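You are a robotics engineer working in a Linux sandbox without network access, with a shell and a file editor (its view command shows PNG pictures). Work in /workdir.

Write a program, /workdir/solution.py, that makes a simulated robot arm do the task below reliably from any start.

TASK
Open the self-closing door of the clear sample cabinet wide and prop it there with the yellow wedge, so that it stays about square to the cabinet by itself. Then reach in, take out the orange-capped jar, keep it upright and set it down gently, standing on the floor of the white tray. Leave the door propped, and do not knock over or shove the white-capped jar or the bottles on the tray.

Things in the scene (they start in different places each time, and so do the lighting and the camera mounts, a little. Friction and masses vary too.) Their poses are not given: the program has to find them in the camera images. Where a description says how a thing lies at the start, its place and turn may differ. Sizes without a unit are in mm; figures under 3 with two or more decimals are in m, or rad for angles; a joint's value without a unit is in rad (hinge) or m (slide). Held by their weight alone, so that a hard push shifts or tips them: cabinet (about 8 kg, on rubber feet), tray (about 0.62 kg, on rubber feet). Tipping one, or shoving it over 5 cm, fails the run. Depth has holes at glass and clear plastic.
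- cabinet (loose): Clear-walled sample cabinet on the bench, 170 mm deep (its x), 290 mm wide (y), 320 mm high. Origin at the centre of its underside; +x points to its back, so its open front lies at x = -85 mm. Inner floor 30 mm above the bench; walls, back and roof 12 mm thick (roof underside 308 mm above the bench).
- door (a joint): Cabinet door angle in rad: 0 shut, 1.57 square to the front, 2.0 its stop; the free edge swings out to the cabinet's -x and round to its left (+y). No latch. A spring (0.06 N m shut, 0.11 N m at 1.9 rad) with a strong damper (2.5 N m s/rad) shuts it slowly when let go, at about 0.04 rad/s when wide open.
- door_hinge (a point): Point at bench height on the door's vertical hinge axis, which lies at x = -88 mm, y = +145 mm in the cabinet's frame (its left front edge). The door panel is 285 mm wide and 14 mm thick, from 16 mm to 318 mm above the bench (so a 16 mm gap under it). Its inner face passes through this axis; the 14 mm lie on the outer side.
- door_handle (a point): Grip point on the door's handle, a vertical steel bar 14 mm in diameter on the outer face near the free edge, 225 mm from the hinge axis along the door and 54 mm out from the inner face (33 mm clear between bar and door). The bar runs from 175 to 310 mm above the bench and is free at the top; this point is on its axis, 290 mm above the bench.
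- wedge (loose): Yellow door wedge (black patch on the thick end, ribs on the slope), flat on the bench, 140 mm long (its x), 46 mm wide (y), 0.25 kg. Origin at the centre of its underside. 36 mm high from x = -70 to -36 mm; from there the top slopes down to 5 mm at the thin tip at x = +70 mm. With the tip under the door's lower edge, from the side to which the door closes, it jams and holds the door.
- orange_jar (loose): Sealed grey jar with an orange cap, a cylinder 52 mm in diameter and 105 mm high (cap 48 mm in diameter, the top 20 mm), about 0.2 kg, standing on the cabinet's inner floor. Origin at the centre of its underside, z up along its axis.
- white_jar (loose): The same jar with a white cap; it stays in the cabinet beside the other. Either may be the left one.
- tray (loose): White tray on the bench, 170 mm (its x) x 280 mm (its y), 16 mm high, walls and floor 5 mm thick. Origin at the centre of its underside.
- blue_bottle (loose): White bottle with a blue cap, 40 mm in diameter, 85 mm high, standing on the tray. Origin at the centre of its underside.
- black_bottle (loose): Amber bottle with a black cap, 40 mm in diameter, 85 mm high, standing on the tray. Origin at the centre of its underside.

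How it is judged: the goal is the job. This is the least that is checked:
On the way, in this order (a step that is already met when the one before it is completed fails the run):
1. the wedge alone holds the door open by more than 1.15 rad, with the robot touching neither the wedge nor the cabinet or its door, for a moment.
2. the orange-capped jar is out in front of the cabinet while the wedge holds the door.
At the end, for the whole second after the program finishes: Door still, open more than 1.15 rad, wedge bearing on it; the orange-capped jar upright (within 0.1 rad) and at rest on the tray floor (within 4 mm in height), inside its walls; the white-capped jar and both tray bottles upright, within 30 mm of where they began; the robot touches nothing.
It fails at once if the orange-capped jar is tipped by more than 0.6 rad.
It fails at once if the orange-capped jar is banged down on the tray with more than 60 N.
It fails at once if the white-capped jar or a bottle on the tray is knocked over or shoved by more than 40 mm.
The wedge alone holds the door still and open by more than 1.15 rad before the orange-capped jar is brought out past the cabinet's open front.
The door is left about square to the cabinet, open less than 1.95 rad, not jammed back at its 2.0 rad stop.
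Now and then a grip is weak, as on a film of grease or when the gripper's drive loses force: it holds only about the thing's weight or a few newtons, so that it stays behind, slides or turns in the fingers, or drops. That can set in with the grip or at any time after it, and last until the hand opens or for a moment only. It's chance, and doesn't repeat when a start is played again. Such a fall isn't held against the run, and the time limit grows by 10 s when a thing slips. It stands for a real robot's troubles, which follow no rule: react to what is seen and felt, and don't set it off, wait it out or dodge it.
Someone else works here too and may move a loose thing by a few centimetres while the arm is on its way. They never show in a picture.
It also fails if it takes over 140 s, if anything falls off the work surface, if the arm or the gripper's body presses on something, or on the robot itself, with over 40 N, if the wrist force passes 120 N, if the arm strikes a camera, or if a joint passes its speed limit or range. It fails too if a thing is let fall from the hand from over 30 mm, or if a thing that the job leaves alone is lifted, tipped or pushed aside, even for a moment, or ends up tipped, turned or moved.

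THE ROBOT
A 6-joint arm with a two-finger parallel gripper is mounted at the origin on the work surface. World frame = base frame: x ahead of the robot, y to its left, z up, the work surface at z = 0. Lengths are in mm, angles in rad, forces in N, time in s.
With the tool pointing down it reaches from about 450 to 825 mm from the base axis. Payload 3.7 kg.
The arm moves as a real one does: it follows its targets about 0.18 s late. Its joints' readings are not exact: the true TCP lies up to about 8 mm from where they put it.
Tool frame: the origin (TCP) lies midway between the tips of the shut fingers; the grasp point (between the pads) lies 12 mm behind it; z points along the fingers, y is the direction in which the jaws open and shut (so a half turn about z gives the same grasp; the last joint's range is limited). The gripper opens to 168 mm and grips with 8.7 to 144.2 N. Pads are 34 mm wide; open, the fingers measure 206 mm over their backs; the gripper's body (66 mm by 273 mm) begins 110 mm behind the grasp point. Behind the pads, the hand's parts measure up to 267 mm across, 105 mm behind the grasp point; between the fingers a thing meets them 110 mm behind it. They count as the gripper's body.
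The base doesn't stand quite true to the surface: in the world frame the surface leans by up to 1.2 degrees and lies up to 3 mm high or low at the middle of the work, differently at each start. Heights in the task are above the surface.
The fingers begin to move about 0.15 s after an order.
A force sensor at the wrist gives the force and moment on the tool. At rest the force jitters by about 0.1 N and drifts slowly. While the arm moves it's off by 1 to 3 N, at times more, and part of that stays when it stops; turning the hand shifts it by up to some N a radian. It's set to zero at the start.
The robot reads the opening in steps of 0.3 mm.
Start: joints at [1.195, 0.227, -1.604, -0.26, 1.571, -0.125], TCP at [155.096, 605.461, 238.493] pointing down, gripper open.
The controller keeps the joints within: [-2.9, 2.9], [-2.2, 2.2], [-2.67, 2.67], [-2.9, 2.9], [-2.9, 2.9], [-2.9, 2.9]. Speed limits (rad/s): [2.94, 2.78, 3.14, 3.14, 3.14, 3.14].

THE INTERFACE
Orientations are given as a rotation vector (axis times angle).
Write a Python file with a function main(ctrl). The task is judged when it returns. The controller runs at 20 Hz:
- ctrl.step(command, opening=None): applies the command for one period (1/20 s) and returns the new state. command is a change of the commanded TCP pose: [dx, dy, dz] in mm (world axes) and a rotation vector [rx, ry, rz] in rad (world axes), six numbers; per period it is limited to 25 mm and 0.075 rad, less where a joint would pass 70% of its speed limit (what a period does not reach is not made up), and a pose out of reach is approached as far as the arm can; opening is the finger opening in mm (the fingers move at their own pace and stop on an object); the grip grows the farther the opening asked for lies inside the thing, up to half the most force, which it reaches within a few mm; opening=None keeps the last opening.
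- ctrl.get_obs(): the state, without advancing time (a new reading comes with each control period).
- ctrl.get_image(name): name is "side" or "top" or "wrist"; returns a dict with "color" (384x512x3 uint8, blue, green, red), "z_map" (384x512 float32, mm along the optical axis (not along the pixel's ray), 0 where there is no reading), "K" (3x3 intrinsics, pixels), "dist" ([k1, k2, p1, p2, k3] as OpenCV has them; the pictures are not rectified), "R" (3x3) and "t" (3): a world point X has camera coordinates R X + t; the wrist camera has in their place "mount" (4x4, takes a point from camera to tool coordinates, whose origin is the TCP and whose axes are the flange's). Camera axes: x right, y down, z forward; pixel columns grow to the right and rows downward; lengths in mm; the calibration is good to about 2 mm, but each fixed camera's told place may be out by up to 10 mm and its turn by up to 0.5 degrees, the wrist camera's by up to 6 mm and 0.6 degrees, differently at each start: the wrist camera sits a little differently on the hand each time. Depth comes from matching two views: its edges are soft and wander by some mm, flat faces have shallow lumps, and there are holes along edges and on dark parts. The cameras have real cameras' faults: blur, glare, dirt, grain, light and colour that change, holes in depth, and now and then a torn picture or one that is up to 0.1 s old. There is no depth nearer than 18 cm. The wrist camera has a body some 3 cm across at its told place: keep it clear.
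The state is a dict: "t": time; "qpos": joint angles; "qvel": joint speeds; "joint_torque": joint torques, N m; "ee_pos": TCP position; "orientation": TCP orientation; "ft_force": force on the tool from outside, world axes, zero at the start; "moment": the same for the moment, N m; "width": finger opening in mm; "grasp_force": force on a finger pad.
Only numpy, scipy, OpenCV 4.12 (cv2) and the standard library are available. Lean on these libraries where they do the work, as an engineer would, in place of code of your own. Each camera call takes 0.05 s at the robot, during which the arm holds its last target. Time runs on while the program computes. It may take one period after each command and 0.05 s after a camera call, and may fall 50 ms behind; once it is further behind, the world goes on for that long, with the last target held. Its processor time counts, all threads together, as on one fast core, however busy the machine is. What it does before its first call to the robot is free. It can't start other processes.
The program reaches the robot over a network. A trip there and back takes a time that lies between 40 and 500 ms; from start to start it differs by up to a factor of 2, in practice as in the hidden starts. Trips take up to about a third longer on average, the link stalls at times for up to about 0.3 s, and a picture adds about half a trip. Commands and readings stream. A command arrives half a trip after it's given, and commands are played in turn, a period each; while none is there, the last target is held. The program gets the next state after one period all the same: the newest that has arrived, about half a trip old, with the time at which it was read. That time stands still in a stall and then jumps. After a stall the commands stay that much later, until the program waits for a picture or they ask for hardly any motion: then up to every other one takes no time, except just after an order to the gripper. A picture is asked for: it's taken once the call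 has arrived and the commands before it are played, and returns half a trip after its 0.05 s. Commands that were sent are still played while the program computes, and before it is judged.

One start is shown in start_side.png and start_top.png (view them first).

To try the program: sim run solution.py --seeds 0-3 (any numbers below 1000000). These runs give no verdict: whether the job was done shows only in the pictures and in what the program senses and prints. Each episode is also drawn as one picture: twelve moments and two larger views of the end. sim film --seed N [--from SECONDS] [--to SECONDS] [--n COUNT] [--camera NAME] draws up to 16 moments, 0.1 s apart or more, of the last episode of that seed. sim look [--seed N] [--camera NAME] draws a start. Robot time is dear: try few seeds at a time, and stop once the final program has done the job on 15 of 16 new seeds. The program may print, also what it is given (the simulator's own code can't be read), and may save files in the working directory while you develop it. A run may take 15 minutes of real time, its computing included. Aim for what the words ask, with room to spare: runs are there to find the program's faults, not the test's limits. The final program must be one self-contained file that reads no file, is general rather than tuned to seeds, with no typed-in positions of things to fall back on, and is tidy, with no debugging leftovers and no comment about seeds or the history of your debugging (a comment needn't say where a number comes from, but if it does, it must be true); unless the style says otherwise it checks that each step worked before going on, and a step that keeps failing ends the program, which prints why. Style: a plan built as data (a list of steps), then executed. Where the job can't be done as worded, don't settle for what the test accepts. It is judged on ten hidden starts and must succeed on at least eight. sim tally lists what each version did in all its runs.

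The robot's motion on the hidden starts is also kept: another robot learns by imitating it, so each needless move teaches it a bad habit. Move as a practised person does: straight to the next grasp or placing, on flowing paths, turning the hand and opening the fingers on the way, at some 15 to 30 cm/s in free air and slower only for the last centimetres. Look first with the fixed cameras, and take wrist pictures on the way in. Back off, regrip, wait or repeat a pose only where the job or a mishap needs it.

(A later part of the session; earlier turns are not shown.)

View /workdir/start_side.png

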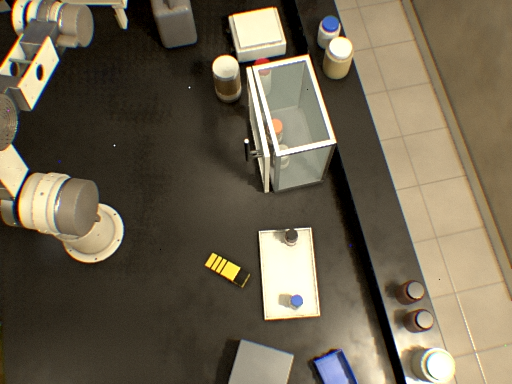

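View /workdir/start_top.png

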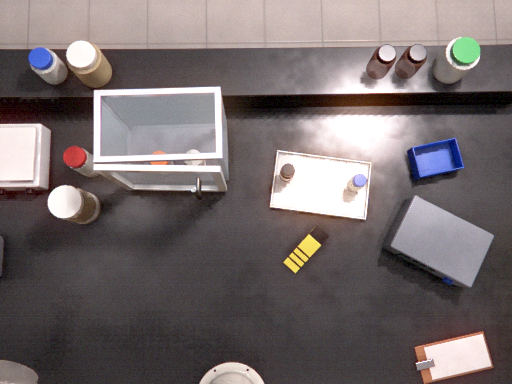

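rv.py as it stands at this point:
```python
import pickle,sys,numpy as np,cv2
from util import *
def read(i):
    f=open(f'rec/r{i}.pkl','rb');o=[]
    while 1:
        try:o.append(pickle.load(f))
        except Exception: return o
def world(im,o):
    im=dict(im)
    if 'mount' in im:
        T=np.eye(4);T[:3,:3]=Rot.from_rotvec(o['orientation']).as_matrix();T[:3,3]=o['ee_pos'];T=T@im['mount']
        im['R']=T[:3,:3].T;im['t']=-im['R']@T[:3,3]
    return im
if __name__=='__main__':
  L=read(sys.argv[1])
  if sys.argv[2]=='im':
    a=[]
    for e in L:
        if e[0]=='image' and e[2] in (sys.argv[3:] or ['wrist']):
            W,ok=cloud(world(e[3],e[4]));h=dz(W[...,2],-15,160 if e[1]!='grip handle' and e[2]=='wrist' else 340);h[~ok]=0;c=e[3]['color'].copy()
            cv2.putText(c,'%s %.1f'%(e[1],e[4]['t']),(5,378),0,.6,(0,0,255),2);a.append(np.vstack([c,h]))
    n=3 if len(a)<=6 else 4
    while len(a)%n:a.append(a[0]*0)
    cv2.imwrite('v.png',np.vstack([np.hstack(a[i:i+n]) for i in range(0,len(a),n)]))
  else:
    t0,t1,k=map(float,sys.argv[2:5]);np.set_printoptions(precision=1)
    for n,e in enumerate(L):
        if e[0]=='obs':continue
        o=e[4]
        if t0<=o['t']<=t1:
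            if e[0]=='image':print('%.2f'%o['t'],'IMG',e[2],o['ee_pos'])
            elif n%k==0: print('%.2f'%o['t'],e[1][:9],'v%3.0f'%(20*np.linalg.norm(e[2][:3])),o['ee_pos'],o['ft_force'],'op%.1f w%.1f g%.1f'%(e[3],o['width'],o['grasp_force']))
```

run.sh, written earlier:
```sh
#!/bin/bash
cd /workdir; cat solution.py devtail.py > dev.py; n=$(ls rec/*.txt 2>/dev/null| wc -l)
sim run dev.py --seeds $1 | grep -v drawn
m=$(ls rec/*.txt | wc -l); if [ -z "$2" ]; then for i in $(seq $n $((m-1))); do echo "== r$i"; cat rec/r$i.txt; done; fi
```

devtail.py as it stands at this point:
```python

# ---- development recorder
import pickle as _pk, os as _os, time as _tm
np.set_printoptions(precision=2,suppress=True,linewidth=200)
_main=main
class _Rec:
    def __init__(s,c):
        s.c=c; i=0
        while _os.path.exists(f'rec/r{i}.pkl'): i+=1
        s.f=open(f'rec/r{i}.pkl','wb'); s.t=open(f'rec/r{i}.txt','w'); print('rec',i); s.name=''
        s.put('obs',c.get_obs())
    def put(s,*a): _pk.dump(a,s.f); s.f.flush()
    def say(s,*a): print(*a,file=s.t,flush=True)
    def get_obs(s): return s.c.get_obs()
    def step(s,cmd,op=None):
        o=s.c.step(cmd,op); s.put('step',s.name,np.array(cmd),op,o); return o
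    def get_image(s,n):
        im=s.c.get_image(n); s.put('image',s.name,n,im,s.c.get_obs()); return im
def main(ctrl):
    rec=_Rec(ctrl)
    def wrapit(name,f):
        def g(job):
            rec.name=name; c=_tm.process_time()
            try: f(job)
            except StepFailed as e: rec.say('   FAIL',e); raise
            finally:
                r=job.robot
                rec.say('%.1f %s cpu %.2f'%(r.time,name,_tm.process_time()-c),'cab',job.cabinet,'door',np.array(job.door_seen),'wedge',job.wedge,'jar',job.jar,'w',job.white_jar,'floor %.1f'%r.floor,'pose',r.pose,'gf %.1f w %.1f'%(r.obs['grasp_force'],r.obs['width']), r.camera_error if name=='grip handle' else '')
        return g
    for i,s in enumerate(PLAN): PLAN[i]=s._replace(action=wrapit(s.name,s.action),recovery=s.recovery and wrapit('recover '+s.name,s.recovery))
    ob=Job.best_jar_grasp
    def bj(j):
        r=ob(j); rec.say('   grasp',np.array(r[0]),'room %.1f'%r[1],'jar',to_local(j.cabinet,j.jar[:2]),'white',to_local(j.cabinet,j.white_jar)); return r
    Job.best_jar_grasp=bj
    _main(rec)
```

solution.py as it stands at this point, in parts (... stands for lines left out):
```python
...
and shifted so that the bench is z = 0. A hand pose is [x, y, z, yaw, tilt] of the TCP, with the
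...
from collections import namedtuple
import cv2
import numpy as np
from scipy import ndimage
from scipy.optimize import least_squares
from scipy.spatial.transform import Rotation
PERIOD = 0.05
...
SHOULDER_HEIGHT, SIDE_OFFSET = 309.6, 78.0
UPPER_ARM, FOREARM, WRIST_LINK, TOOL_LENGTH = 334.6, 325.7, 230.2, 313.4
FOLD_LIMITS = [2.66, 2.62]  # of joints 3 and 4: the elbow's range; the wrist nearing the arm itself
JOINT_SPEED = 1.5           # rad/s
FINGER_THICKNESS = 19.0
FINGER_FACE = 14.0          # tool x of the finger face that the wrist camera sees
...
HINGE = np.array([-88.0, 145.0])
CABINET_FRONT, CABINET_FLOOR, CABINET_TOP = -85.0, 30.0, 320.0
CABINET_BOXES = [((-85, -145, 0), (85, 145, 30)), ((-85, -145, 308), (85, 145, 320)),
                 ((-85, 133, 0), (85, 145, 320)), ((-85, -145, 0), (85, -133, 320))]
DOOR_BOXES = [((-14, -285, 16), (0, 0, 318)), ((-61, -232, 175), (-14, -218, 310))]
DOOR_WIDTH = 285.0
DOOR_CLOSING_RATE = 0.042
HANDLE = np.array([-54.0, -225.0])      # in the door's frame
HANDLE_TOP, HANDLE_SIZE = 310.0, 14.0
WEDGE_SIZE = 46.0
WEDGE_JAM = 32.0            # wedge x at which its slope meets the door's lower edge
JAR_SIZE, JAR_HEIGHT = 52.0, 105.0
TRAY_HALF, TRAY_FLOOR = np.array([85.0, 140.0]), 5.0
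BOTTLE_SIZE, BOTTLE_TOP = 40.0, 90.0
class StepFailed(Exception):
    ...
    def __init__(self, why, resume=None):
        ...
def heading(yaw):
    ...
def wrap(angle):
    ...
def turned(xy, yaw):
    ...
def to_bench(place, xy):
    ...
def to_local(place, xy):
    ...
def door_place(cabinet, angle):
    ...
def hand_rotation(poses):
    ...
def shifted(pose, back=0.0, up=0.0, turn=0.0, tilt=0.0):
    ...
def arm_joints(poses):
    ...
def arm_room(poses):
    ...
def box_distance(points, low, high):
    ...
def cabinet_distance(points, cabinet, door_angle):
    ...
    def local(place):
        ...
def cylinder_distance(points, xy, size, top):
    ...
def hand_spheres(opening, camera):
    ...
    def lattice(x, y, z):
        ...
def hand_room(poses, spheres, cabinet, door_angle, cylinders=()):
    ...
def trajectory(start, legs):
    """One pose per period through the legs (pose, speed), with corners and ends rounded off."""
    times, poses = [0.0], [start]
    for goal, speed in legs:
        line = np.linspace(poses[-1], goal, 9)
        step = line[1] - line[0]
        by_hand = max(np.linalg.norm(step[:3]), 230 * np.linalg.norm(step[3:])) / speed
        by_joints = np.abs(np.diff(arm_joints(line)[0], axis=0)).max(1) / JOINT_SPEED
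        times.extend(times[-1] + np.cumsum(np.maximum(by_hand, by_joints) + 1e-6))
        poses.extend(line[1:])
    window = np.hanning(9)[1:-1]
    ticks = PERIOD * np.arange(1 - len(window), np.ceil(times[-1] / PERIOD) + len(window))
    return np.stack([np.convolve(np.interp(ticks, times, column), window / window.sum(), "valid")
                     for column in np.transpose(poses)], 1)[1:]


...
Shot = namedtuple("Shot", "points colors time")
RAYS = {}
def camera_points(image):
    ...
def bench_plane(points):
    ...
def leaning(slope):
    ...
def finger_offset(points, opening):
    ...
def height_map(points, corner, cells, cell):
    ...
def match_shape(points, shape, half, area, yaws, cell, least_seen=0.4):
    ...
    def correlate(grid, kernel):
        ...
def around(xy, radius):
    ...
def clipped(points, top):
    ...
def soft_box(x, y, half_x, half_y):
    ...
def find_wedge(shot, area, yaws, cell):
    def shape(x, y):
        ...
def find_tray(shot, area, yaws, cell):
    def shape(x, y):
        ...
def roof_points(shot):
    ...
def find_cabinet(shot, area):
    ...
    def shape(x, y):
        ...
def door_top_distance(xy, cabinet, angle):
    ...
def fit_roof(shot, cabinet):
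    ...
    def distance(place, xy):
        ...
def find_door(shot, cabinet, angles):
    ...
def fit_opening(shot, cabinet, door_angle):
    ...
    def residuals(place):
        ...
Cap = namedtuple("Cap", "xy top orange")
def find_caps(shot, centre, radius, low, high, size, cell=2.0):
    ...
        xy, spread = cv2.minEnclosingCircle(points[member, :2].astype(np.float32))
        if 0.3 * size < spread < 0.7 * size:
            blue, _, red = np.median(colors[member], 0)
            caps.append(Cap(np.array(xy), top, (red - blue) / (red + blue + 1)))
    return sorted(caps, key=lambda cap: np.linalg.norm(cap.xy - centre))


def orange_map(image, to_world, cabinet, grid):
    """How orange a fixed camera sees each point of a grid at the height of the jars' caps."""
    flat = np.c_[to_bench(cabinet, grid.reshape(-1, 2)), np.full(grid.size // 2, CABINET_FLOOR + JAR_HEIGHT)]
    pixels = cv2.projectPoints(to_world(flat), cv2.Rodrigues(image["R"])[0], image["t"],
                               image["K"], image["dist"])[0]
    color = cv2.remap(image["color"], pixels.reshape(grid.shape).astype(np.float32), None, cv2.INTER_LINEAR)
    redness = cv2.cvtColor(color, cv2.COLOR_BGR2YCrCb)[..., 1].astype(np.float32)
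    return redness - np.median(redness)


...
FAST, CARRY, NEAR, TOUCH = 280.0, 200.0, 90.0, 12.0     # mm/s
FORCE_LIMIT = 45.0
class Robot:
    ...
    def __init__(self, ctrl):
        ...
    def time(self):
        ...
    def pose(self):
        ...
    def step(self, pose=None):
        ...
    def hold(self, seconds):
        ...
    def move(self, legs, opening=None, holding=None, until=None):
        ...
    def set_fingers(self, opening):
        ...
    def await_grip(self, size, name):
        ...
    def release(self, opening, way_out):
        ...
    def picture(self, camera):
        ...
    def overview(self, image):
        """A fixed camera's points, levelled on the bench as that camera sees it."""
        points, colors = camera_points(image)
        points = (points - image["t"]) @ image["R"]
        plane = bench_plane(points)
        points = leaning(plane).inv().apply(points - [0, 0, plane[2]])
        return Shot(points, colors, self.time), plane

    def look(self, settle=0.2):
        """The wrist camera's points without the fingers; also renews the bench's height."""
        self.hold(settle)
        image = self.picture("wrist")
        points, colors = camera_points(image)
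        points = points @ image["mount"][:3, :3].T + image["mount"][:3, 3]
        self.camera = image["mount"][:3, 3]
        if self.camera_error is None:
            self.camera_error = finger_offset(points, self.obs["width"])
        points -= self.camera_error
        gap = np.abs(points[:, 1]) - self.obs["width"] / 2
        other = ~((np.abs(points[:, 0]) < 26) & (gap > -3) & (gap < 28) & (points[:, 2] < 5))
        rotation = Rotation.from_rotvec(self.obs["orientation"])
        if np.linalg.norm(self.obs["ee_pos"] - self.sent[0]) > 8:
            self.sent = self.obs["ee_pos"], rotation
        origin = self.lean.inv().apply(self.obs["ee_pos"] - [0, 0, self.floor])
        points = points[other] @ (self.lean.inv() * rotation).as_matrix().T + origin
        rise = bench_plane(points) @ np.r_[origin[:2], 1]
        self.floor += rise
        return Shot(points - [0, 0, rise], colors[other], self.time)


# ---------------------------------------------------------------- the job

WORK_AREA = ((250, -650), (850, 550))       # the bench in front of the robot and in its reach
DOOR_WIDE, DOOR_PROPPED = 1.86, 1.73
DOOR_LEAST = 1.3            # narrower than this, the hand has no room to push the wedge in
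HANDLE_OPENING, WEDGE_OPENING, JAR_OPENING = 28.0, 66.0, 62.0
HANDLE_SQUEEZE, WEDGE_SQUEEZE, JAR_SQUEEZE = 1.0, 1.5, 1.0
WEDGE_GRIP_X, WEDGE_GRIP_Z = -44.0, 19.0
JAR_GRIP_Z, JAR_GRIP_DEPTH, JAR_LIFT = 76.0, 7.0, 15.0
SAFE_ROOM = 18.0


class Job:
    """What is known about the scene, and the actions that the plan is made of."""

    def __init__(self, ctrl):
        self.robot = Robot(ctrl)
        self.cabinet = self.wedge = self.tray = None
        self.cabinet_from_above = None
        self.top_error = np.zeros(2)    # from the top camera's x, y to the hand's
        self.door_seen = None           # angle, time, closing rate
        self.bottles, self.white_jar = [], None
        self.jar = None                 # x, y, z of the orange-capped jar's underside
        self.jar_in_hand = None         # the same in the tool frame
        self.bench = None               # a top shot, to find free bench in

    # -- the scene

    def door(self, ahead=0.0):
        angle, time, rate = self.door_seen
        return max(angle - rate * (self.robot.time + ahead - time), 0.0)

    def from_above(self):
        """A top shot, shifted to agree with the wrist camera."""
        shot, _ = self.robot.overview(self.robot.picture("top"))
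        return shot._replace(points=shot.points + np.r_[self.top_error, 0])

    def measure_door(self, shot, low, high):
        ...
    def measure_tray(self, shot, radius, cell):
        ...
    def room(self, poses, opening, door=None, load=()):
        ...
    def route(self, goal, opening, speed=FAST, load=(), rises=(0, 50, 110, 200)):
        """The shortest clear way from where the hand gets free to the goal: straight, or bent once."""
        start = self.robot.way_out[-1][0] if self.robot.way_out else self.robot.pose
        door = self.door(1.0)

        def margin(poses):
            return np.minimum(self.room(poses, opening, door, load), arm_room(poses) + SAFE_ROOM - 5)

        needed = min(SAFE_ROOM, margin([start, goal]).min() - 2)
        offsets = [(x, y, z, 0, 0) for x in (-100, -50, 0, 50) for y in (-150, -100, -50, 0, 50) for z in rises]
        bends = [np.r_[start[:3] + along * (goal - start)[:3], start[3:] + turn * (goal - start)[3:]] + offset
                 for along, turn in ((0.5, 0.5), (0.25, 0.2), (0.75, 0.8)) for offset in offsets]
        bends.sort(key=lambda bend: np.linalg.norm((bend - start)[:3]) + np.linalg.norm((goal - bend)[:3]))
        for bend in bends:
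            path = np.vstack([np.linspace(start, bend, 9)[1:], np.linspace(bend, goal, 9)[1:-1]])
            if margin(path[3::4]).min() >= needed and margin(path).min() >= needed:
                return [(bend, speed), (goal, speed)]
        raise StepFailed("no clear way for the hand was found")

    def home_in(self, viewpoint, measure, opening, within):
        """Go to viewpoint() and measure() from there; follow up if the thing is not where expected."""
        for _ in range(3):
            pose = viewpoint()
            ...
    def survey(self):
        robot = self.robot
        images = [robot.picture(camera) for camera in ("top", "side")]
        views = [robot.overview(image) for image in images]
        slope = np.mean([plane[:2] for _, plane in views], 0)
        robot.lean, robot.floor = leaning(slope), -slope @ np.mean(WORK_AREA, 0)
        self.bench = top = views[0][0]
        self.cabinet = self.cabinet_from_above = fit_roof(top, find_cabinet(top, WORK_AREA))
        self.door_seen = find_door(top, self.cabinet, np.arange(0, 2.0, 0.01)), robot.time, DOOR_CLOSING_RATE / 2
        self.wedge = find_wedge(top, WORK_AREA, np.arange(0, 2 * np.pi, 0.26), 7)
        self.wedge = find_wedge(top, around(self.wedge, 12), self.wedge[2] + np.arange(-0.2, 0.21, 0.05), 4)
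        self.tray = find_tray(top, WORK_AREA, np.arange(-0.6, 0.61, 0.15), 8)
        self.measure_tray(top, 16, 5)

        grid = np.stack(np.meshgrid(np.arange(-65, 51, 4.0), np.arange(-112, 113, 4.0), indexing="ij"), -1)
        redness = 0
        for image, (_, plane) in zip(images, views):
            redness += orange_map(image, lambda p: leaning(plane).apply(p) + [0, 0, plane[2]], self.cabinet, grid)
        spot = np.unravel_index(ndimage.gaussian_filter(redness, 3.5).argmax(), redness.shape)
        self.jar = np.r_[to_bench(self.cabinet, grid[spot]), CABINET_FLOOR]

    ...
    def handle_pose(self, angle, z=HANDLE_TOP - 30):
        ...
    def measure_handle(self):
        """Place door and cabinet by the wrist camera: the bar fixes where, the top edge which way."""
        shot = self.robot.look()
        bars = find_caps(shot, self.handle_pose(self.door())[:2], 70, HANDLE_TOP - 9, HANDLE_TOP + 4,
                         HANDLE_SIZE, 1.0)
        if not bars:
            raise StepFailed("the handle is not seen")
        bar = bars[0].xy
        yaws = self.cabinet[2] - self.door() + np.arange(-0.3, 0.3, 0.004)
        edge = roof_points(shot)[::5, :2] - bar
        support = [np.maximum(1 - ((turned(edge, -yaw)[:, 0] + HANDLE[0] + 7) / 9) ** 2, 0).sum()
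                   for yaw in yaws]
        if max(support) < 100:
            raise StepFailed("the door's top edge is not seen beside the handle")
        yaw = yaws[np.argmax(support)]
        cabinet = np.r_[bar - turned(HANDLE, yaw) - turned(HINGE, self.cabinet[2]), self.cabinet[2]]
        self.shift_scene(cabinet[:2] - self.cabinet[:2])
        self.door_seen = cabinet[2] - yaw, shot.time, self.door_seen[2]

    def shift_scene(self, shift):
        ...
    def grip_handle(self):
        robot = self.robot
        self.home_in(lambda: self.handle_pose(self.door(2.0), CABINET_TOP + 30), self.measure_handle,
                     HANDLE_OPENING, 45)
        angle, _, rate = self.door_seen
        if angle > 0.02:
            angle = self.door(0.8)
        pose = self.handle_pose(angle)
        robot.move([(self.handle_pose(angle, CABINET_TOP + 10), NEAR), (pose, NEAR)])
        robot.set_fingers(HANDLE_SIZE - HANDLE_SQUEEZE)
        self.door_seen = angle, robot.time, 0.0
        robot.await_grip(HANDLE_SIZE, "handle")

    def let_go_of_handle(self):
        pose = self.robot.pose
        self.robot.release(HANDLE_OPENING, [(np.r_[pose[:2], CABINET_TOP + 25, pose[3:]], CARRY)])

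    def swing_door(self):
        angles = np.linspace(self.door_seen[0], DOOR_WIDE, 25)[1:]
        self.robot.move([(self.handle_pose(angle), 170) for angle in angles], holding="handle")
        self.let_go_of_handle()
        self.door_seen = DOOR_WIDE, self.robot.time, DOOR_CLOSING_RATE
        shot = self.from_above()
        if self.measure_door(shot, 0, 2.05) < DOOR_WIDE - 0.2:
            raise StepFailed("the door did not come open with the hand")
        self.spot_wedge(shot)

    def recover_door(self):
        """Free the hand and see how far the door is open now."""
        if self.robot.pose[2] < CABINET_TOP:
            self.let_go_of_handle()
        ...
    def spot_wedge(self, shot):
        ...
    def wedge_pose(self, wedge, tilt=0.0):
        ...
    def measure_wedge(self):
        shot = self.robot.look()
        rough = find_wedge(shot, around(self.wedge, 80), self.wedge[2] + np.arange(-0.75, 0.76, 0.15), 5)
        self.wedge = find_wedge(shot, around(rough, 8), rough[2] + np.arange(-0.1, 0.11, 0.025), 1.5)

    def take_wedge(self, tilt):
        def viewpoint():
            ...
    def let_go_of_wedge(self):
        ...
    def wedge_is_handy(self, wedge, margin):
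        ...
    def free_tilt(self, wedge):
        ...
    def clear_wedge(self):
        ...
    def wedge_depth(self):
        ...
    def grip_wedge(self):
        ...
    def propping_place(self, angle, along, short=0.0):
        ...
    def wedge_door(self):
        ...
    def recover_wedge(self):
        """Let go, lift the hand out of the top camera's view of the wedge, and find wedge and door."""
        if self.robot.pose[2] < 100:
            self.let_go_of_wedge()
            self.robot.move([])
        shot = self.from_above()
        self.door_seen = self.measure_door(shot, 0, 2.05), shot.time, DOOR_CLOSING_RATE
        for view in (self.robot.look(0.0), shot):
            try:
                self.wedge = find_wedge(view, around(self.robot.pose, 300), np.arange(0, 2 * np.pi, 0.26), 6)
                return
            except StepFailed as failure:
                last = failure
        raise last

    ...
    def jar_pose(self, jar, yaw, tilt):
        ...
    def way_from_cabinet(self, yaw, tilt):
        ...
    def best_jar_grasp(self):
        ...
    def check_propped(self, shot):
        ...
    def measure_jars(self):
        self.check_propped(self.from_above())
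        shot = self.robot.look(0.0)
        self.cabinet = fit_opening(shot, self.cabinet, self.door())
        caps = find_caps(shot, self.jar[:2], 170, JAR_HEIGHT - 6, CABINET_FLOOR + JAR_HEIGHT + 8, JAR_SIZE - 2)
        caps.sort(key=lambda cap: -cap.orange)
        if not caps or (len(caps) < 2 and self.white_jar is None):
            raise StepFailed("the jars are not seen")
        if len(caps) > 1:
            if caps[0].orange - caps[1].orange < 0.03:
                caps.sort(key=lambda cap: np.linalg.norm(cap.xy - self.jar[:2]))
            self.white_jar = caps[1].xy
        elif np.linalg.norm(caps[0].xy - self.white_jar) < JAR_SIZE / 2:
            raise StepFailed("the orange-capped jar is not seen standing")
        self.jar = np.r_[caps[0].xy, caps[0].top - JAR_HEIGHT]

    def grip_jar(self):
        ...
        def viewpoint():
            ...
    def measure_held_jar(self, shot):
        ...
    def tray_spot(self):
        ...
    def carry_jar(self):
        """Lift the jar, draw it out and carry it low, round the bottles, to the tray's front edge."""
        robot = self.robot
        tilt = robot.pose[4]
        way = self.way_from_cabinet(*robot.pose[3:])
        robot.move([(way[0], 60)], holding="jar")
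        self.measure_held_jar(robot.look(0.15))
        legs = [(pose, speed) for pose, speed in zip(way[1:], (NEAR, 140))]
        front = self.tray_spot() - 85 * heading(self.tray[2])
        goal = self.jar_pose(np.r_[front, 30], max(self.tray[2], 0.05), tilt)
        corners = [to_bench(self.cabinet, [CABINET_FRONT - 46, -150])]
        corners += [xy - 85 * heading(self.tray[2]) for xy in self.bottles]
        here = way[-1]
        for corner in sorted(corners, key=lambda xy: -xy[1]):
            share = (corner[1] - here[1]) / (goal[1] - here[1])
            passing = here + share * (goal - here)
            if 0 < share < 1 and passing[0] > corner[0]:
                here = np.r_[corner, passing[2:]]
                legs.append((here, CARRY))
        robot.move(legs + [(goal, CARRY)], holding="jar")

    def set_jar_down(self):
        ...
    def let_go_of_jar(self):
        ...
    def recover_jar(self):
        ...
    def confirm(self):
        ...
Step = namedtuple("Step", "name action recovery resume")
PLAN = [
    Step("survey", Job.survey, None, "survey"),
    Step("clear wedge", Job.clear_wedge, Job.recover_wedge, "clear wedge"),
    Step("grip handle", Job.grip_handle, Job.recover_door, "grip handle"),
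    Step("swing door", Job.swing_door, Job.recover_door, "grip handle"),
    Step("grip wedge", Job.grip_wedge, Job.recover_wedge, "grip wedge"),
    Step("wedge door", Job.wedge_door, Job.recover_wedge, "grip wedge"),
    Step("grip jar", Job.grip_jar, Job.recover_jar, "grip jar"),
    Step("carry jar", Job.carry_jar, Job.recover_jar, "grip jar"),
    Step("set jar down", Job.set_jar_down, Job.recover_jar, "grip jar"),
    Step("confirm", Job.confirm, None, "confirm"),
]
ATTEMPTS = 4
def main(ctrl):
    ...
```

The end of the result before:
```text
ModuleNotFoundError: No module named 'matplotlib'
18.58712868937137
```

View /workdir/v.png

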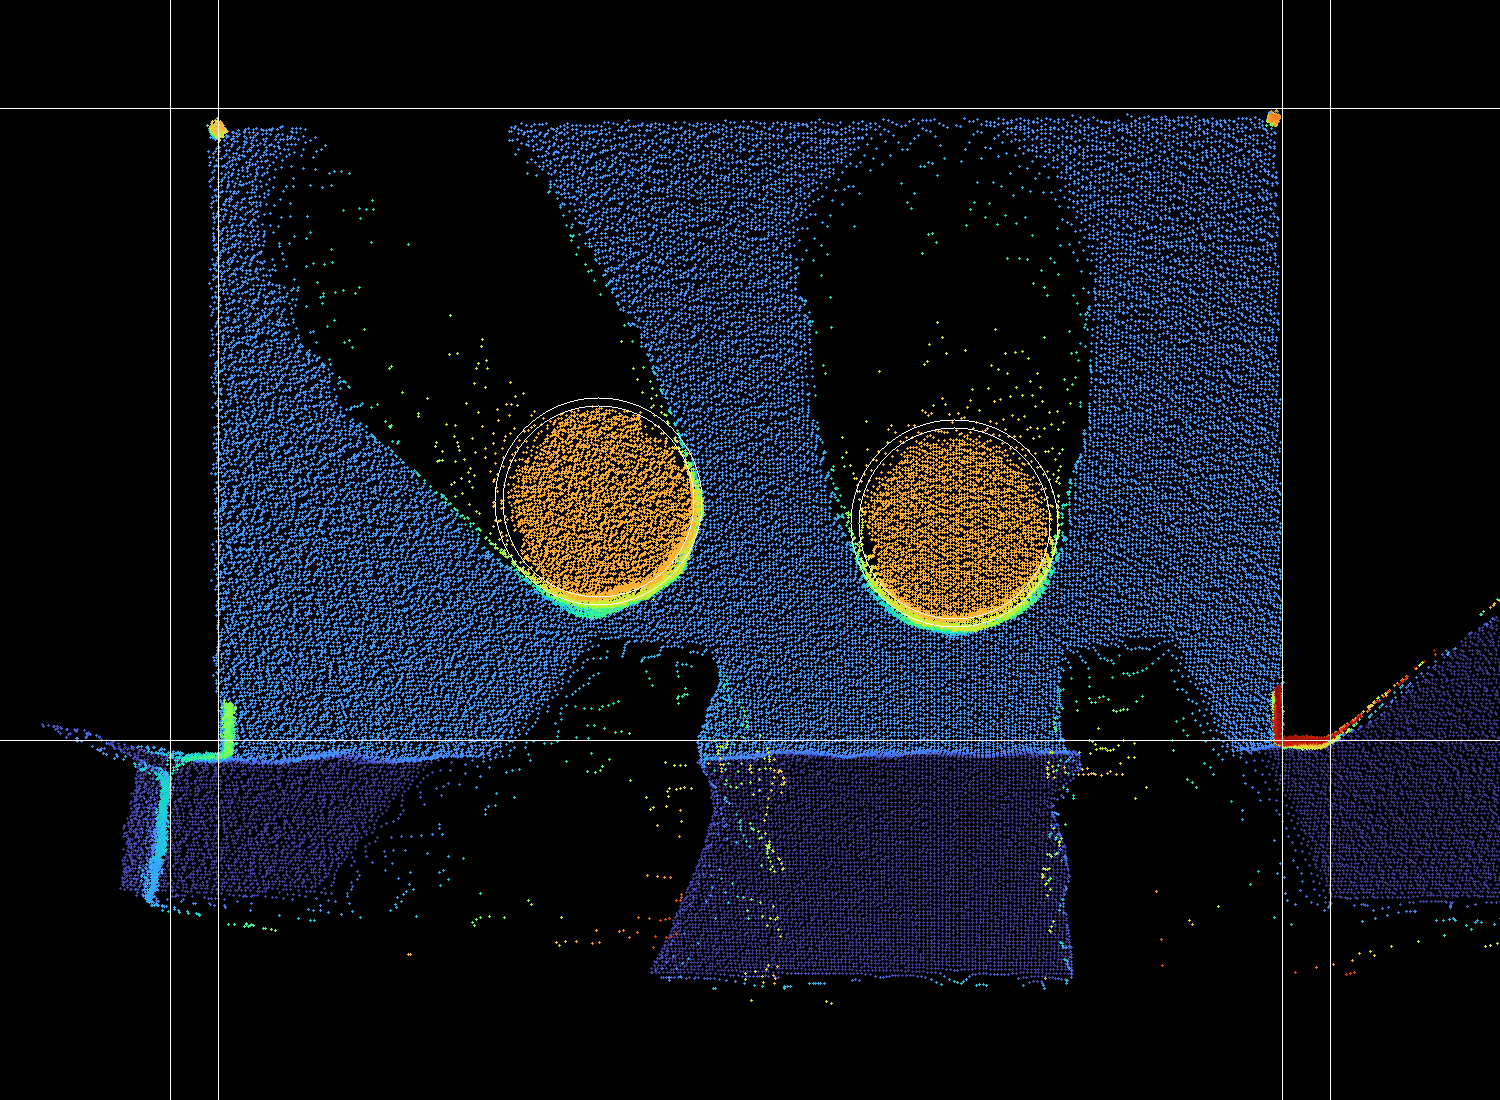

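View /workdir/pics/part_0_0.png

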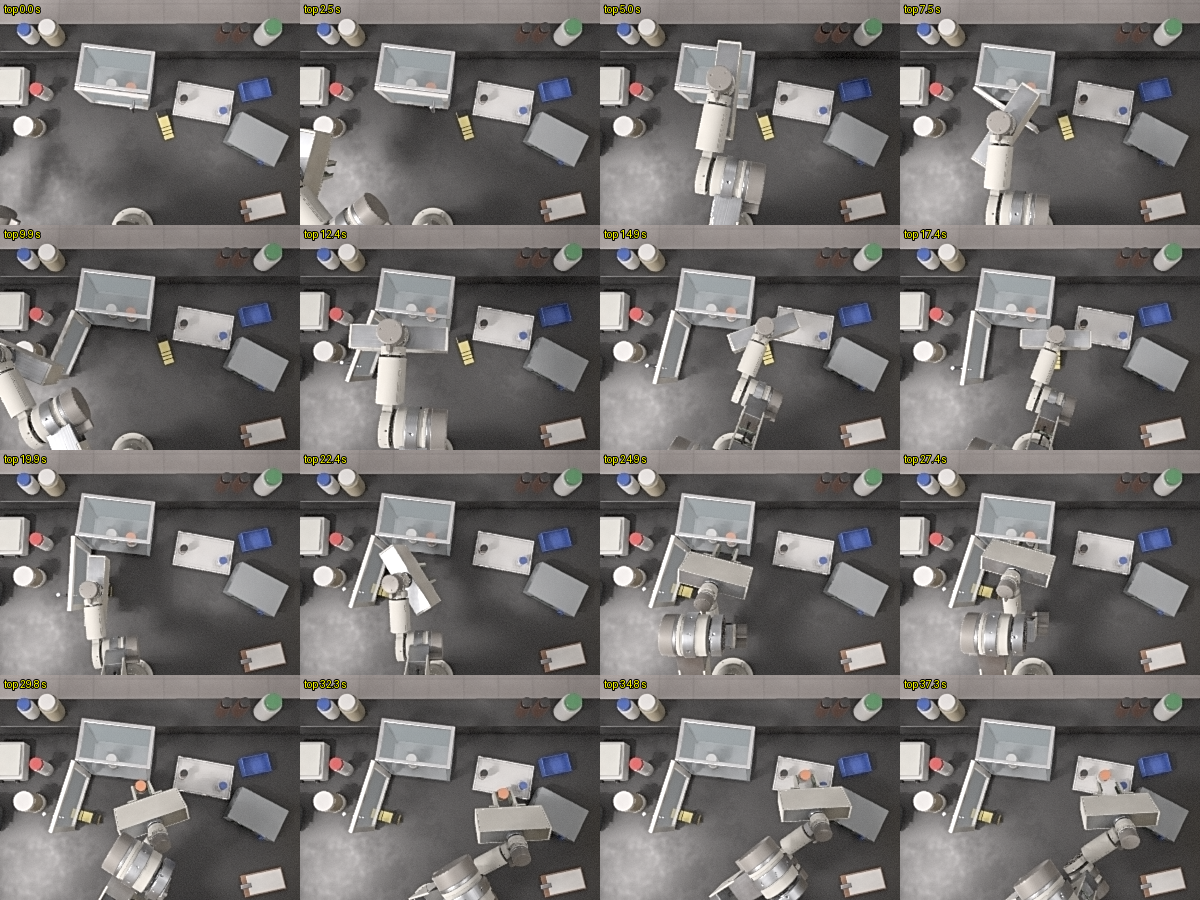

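```bash
cd /workdir; cat > ed.py <<'E'
class Ed:
    def __init__(s,f='solution.py'): s.f=f; s.s=open(f).read()
    def r(s,a,b,n=1):
        assert s.s.count(a)>=1,('missing',a); assert n==0 or s.s.count(a)==n,('count',s.s.count(a),a); s.s=s.s.replace(a,b)
    def between(s,a,b,new):
        i=s.s.index(a); j=s.s.index(b,i); s.s=s.s[:i]+new+s.s[j:]
    def save(s): open(s.f,'w').write(s.s)
E
python3 - <<'E'
from ed import Ed
e=Ed()
e.r('''    def look(self, settle=0.2):
        """The wrist camera's points without the fingers; also renews the bench's height."""
''','''    def look(self, ground, settle):
        """The wrist camera's points without the fingers.

        Also renews the bench's height near the hand; ground(xy) is the height of what lies on it.
        """
''')
e.r('''        rise = bench_plane(points) @ np.r_[origin[:2], 1]
''','''        near = points[::7][np.abs(points[::7, :2] - origin[:2]).max(1) < 150]
        excess = near[:, 2] - ground(near[:, :2])
        excess = excess[np.abs(excess) < 20]
        rise = np.median(excess) if len(excess) > 100 else 0.0
''')
e.r('''    def from_above(self):''','''    def ground(self, xy):
        in_cabinet = (np.abs(to_local(self.cabinet, xy)) < [85, 145]).all(1)
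        in_tray = (np.abs(to_local(self.tray, xy)) < TRAY_HALF).all(1)
        return CABINET_FLOOR * in_cabinet + TRAY_FLOOR * in_tray

    def from_hand(self, settle=0.2):
        return self.robot.look(self.ground, settle)

    def from_above(self):''')
e.r("self.robot.look()","self.from_hand()",0);e.r("robot.look()","self.from_hand()");e.r("self.robot.look(0.0)","self.from_hand(0.0)",0);e.r("robot.look(0.15)","self.from_hand(0.15)")
e.r("""        self.home_in(lambda: self.handle_pose(self.door(2.0), CABINET_TOP + 30), self.measure_handle,
                     HANDLE_OPENING, 45)""","""        self.home_in(lambda: self.handle_pose(self.door(2.0), CABINET_TOP + 45), self.measure_handle,
                     WEDGE_OPENING, 50)""")
e.r("robot.move([(self.handle_pose(angle, CABINET_TOP + 10), NEAR), (pose, NEAR)])","robot.move([(self.handle_pose(angle, CABINET_TOP + 15), NEAR), (pose, NEAR)], HANDLE_OPENING)")
e.r("angle = self.door(0.8)","angle = self.door(1.0)")
e.r("""        self.spot_wedge(shot)

""","""        self.spot_wedge(shot)
        above = self.robot.way_out[-1][0]
        past_door = to_bench(door_place(self.cabinet, DOOR_WIDE), [60, HANDLE[1] + 20])
        self.robot.way_out.append((np.r_[past_door, above[2:]], FAST))

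""")
e.r("CABINET_TOP + 25, pose[3:]","CABINET_TOP + 30, pose[3:]")
e.r("= 1.0, 1.5, 1.0","= 0.8, 1.0, 1.0")
e.r("230 * np.linalg.norm(step[3:])","205 * np.linalg.norm(step[3:])")
e.r("SAFE_ROOM = 18.0","SAFE_ROOM = 24.0")
e.between("        offsets = [(x, y, z, 0, 0)",'        raise StepFailed("no clear way','''        offsets = [(x, y, z, 0, 0) for x in (-100, -50, 0, 50) for y in (-150, -100, -50, 0, 50) for z in rises]
        bends = np.array([start + np.repeat(shares, (3, 2)) * (goal - start) + offset
                          for shares in ((0.5, 0.5), (0.25, 0.2), (0.75, 0.8)) for offset in offsets])
        length = np.linalg.norm((bends - start)[:, :3], axis=1) + np.linalg.norm((goal - bends)[:, :3], axis=1)
        for batch in np.array_split(bends[np.argsort(length.round(), kind="stable")], len(bends) // 10):
            paths = np.concatenate([np.linspace(start, batch, 9, axis=1)[:, 1:],
                                    np.linspace(batch, goal, 9, axis=1)[:, 1:-1]], 1)
            for sampled in (slice(7, 8), slice(3, None, 8), slice(0, None, 2)):
                if len(paths):
                    worst = margin(paths[:, sampled].reshape(-1, 5)).reshape(len(paths), -1).min(1)
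                    paths = paths[worst >= needed]
            if len(paths):
                return [(paths[0, 7], speed), (goal, speed)]
''')
e.r('''def orange_map(''','''def jar_axis(shot, cap):
    """Where a standing jar's axis is, refined on the side of its body."""
    below = cap.top - shot.points[:, 2]
    xy = shot.points[(below > 23) & (below < 65), :2]
    xy = xy[np.abs(np.linalg.norm(xy - cap.xy, axis=1) - JAR_SIZE / 2) < 6][::4]
    if len(xy) < 60:
        return cap.xy
    return least_squares(lambda axis: np.linalg.norm(xy - axis, axis=1) - JAR_SIZE / 2, cap.xy,
                         loss="cauchy", xtol=1e-5).x


def orange_map(''')
e.r("self.white_jar = caps[1].xy","self.white_jar = jar_axis(shot, caps[1])")
e.r("np.r_[caps[0].xy, caps[0].top - JAR_HEIGHT]","np.r_[jar_axis(shot, caps[0]), caps[0].top - JAR_HEIGHT]")
e.r("rough[2] + np.arange(-0.1, 0.11, 0.025), 1.5)","rough[2] + np.arange(-0.09, 0.1, 0.03), 2)")
e.r("        self.jar_in_hand = None         # the same in the tool frame\n","")
e.r("self.cabinet = self.cabinet_from_above = fit","self.cabinet = fit");e.r("        self.cabinet_from_above = None\n","")
e.save()
e=Ed('devtail.py')
e.r("s.put('step',s.name,np.array(cmd),op,o)","j=s.job; s.put('step',s.name,np.array(cmd),op,o,(j.cabinet,j.door(),j.white_jar,j.bottles,j.robot.lean.as_rotvec(),j.robot.floor))")
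e.r("rec.name=name;","rec.name=name; rec.job=job;")
e.r("    _main(rec)","""    oh=Job.measure_held_jar
    def mh(j,s):
        z=oh(j,s); p=j.robot.pose; c=find_caps(s,p[:2],50,z+90,z+115,50)[0]
        rec.say('   held',to_local(p[[0,1,3]],c.xy),to_local(p[[0,1,3]],jar_axis(s,c)),'top over tcp %.1f'%(c.top-p[2])); return z
    Job.measure_held_jar=mh
    _main(rec)""")
e.r("c=_tm.process_time()","c=_tm.thread_time()");e.r("_tm.process_time()-c","_tm.thread_time()-c")
e.save()
E
cat > audit.py <<'E'
from rv import *
import solution as S, selfc, itertools
for i in sys.argv[1:]:
  L=[e for e in read(i) if e[0]=='step'];out=[]
  for name,g in itertools.groupby(L,lambda e:e[1]):
    g=list(g);R=[];SD=[]
    for e in g:
        cab,door,wj,bot,lean,fl=e[5];o=e[4];ln=Rot.from_rotvec(lean).inv()
        y,p,_=(ln*Rot.from_rotvec(o['orientation'])).as_euler('ZYX');pose=np.r_[ln.apply(o['ee_pos']-[0,0,fl]),y,-p]
        cyl=[(b,40,90) for b in bot]+([(wj,52,135)] if wj is not None else [])
        r=S.hand_room(pose,S.hand_spheres(o['width'],[86.4,19.6,-221]),cab,door,cyl)[0]
        if 'jar' in name and o['grasp_force']>2:
            ax=pose[:2]-4.9*S.heading(y);r=min([r]+[np.linalg.norm(ax-b)-46 for b in bot])
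        R.append(r);SD.append(selfc.selfd(pose)[3:].min() if o['qpos'][3]<-2.2 else 99)
    k=np.argmin(R);F=[np.linalg.norm(e[4]['ft_force']) for e in g];Q=np.array([e[4]['qpos'] for e in g])
    out.append('%s: r%.0f@%.1f F%.0f q3 %.2f'%(name,R[k],g[k][4]['t'],max(F),Q[:,2].min())+(' q4 %.2f s%.0f'%(Q[:,3].min(),min(SD)) if min(SD)<99 else ''))
  print('r'+i,' | '.join(out))
E
./run.sh 7-8; python3 audit.py 1 2
```

```text
seed 7: ran (35.98 s, 0.79 s of it while the program computed)
  peaks (forces smoothed over 0.04 s; joint_speed as a share of its limit): {'wrist_N': 24.16, 'joint_speed': 0.49}
  printed:
    rec 1
    Done after 34.6 s.
seed 8: ran (6.18 s, 0.62 s of it while the program computed)
  peaks (forces smoothed over 0.04 s; joint_speed as a share of its limit): {'wrist_N': 0.04, 'joint_speed': 0.0}
  printed:
    rec 2
    0.9 s, clear wedge: no clear way for the hand was found
    2.2 s, recovering: the wedge is not seen lying on the bench
    2.2 s, clear wedge: no clear way for the hand was found
    3.4 s, recovering: the wedge is not seen lying on the bench
    3.4 s, clear wedge: no clear way for the hand was found
    4.6 s, recovering: the wedge is not seen lying on the bench
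    4.6 s, clear wedge: no clear way for the hand was found
    Giving up: 'clear wedge' failed 4 times.
2 run
== r1
0.7 survey cpu 1.23 cab [692.45 195.3   -0.06] door [0.   0.7  0.02] wedge [ 436.   -107.      3.64] jar [671.64 136.51  30.  ] w None floor -6.4 pose [158.02 608.72 232.44   1.32  -0.02] gf 0.0 w 167.9 
0.7 clear wedge cpu 0.00 cab [692.45 195.3   -0.06] door [0.   0.7  0.02] wedge [ 436.   -107.      3.64] jar [671.64 136.51  30.  ] w None floor -6.4 pose [158.02 608.72 232.44   1.32  -0.02] gf 0.0 w 167.9 
6.2 grip handle cpu 0.43 cab [691.38 194.93  -0.06] door [-0.   5.6  0. ] wedge [ 434.94 -107.37    3.64] jar [670.58 136.14  30.  ] w None floor -10.7 pose [544.55 124.19 280.     1.51  -0.  ] gf 13.6 w 13.5 [ 0.81 -0.35 -4.04]
9.7 swing door cpu 0.41 cab [691.38 194.93  -0.06] door [1.86 9.31 0.04] wedge [ 434.94 -107.37    3.64] jar [670.58 136.14  30.  ] w None floor -10.7 pose [420.44 473.79 280.    -0.35  -0.  ] gf 0.0 w 27.9 
15.2 grip wedge cpu 0.59 cab [691.38 194.93  -0.06] door [ 1.64 15.    0.04] wedge [ 429.94 -109.37    3.67] jar [670.58 136.14  30.  ] w None floor -10.2 pose [467.94 -87.19  19.     0.53  -0.  ] gf 41.8 w 46.0 
19.8 wedge door cpu 0.20 cab [691.38 194.93  -0.06] door [ 1.73 19.76  0.  ] wedge [410.73 358.36   1.35] jar [670.58 136.14  30.  ] w None floor -10.2 pose [400.99 315.45  20.5   -1.79  -0.  ] gf 42.9 w 46.0 
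   grasp [-0.28  0.8 ] room 13.1 jar [-22.02 -57.52] white [-33.17  36.33]
24.9 grip jar cpu 0.95 cab [687.78 196.91  -0.05] door [ 1.7  24.69  0.  ] wedge [410.73 358.36   1.35] jar [662.68 140.66  29.87] w [656.63 234.99] floor -15.2 pose [667.51 139.28 100.99  -0.28   0.8 ] gf 24.0 w 51.6 
   held [-3.53  0.44] [-3.21  0.74] top over tcp 35.1
30.1 carry jar cpu 0.22 cab [687.78 196.91  -0.05] door [ 1.7  24.69  0.  ] wedge [410.73 358.36   1.35] jar [662.68 140.66  29.87] w [656.63 234.99] floor -16.7 pose [ 550.53 -283.64  101.12    0.05    0.8 ] gf 24.1 w 51.6 
   held [-2.78  1.82] [-2.99  1.95] top over tcp 34.8
32.9 set jar down cpu 0.55 cab [687.78 196.91  -0.05] door [ 1.7  24.69  0.  ] wedge [410.73 358.36   1.35] jar [ 627.09 -289.37    5.  ] w [656.63 234.99] floor -11.9 pose [ 632.1  -289.12   73.39    0.05    0.8 ] gf 24.1 w 51.6 
34.6 confirm cpu 0.25 cab [687.78 196.91  -0.05] door [ 1.72 34.17  0.  ] wedge [410.73 358.36   1.35] jar [ 627.09 -289.37    5.  ] w [656.63 234.99] floor -12.3 pose [ 577.18 -291.87  133.86    0.05    0.7 ] gf 0.0 w 66.0 
== r2
0.9 survey cpu 1.01 cab [698.75  79.89   0.08] door [0.02 0.92 0.02] wedge [478.  -30.    2.5] jar [675.47 106.03  30.  ] w None floor 3.9 pose [153.11 603.72 238.12   1.32   0.01] gf 0.0 w 167.9 
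   FAIL no clear way for the hand was found
0.9 clear wedge cpu 0.26 cab [698.75  79.89   0.08] door [0.02 0.92 0.02] wedge [478.  -30.    2.5] jar [675.47 106.03  30.  ] w None floor 3.9 pose [153.11 603.72 238.12   1.32   0.01] gf 0.0 w 167.9 
   FAIL the wedge is not seen lying on the bench
2.2 recover clear wedge cpu 0.39 cab [698.75  79.89   0.08] door [0.   1.73 0.04] wedge [478.  -30.    2.5] jar [675.47 106.03  30.  ] w None floor 0.0 pose [153.08 603.7  242.04   1.32   0.01] gf 0.0 w 167.9 
   FAIL no clear way for the hand was found
2.2 clear wedge cpu 0.15 cab [698.75  79.89   0.08] door [0.   1.73 0.04] wedge [478.  -30.    2.5] jar [675.47 106.03  30.  ] w None floor 0.0 pose [153.08 603.7  242.04   1.32   0.01] gf 0.0 w 167.9 
   FAIL the wedge is not seen lying on the bench
3.4 recover clear wedge cpu 0.35 cab [698.75  79.89   0.08] door [0.   2.88 0.04] wedge [478.  -30.    2.5] jar [675.47 106.03  30.  ] w None floor -0.0 pose [153.08 603.7  242.05   1.32   0.01] gf 0.0 w 167.9 
   FAIL no clear way for the hand was found
3.4 clear wedge cpu 0.18 cab [698.75  79.89   0.08] door [0.   2.88 0.04] wedge [478.  -30.    2.5] jar [675.47 106.03  30.  ] w None floor -0.0 pose [153.08 603.7  242.05   1.32   0.01] gf 0.0 w 167.9 
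   FAIL the wedge is not seen lying on the bench
4.6 recover clear wedge cpu 0.47 cab [698.75  79.89   0.08] door [0.   4.08 0.04] wedge [478.  -30.    2.5] jar [675.47 106.03  30.  ] w None floor 0.0 pose [153.08 603.7  242.01   1.32   0.01] gf 0.0 w 167.9 
   FAIL no clear way for the hand was found
4.6 clear wedge cpu 0.24 cab [698.75  79.89   0.08] door [0.   4.08 0.04] wedge [478.  -30.    2.5] jar [675.47 106.03  30.  ] w None floor 0.0 pose [153.08 603.7  242.01   1.32   0.01] gf 0.0 w 167.9 
r1 grip handle: r-2@6.1 F3 q3 -1.84 | swing door: r-5@6.9 F25 q3 -2.00 | grip wedge: r-2@10.5 F5 q3 -2.41 | wedge door: r-20@19.8 F11 q3 -2.51 | grip jar: r11@23.8 F6 q3 -2.47 q4 -2.29 s81 | carry jar: r11@28.4 F4 q3 -2.54 q4 -2.70 s3 | set jar down: r19@32.8 F8 q3 -2.38 q4 -2.27 s79 | confirm: r12@33.2 F9 q3 -2.15
r2
```

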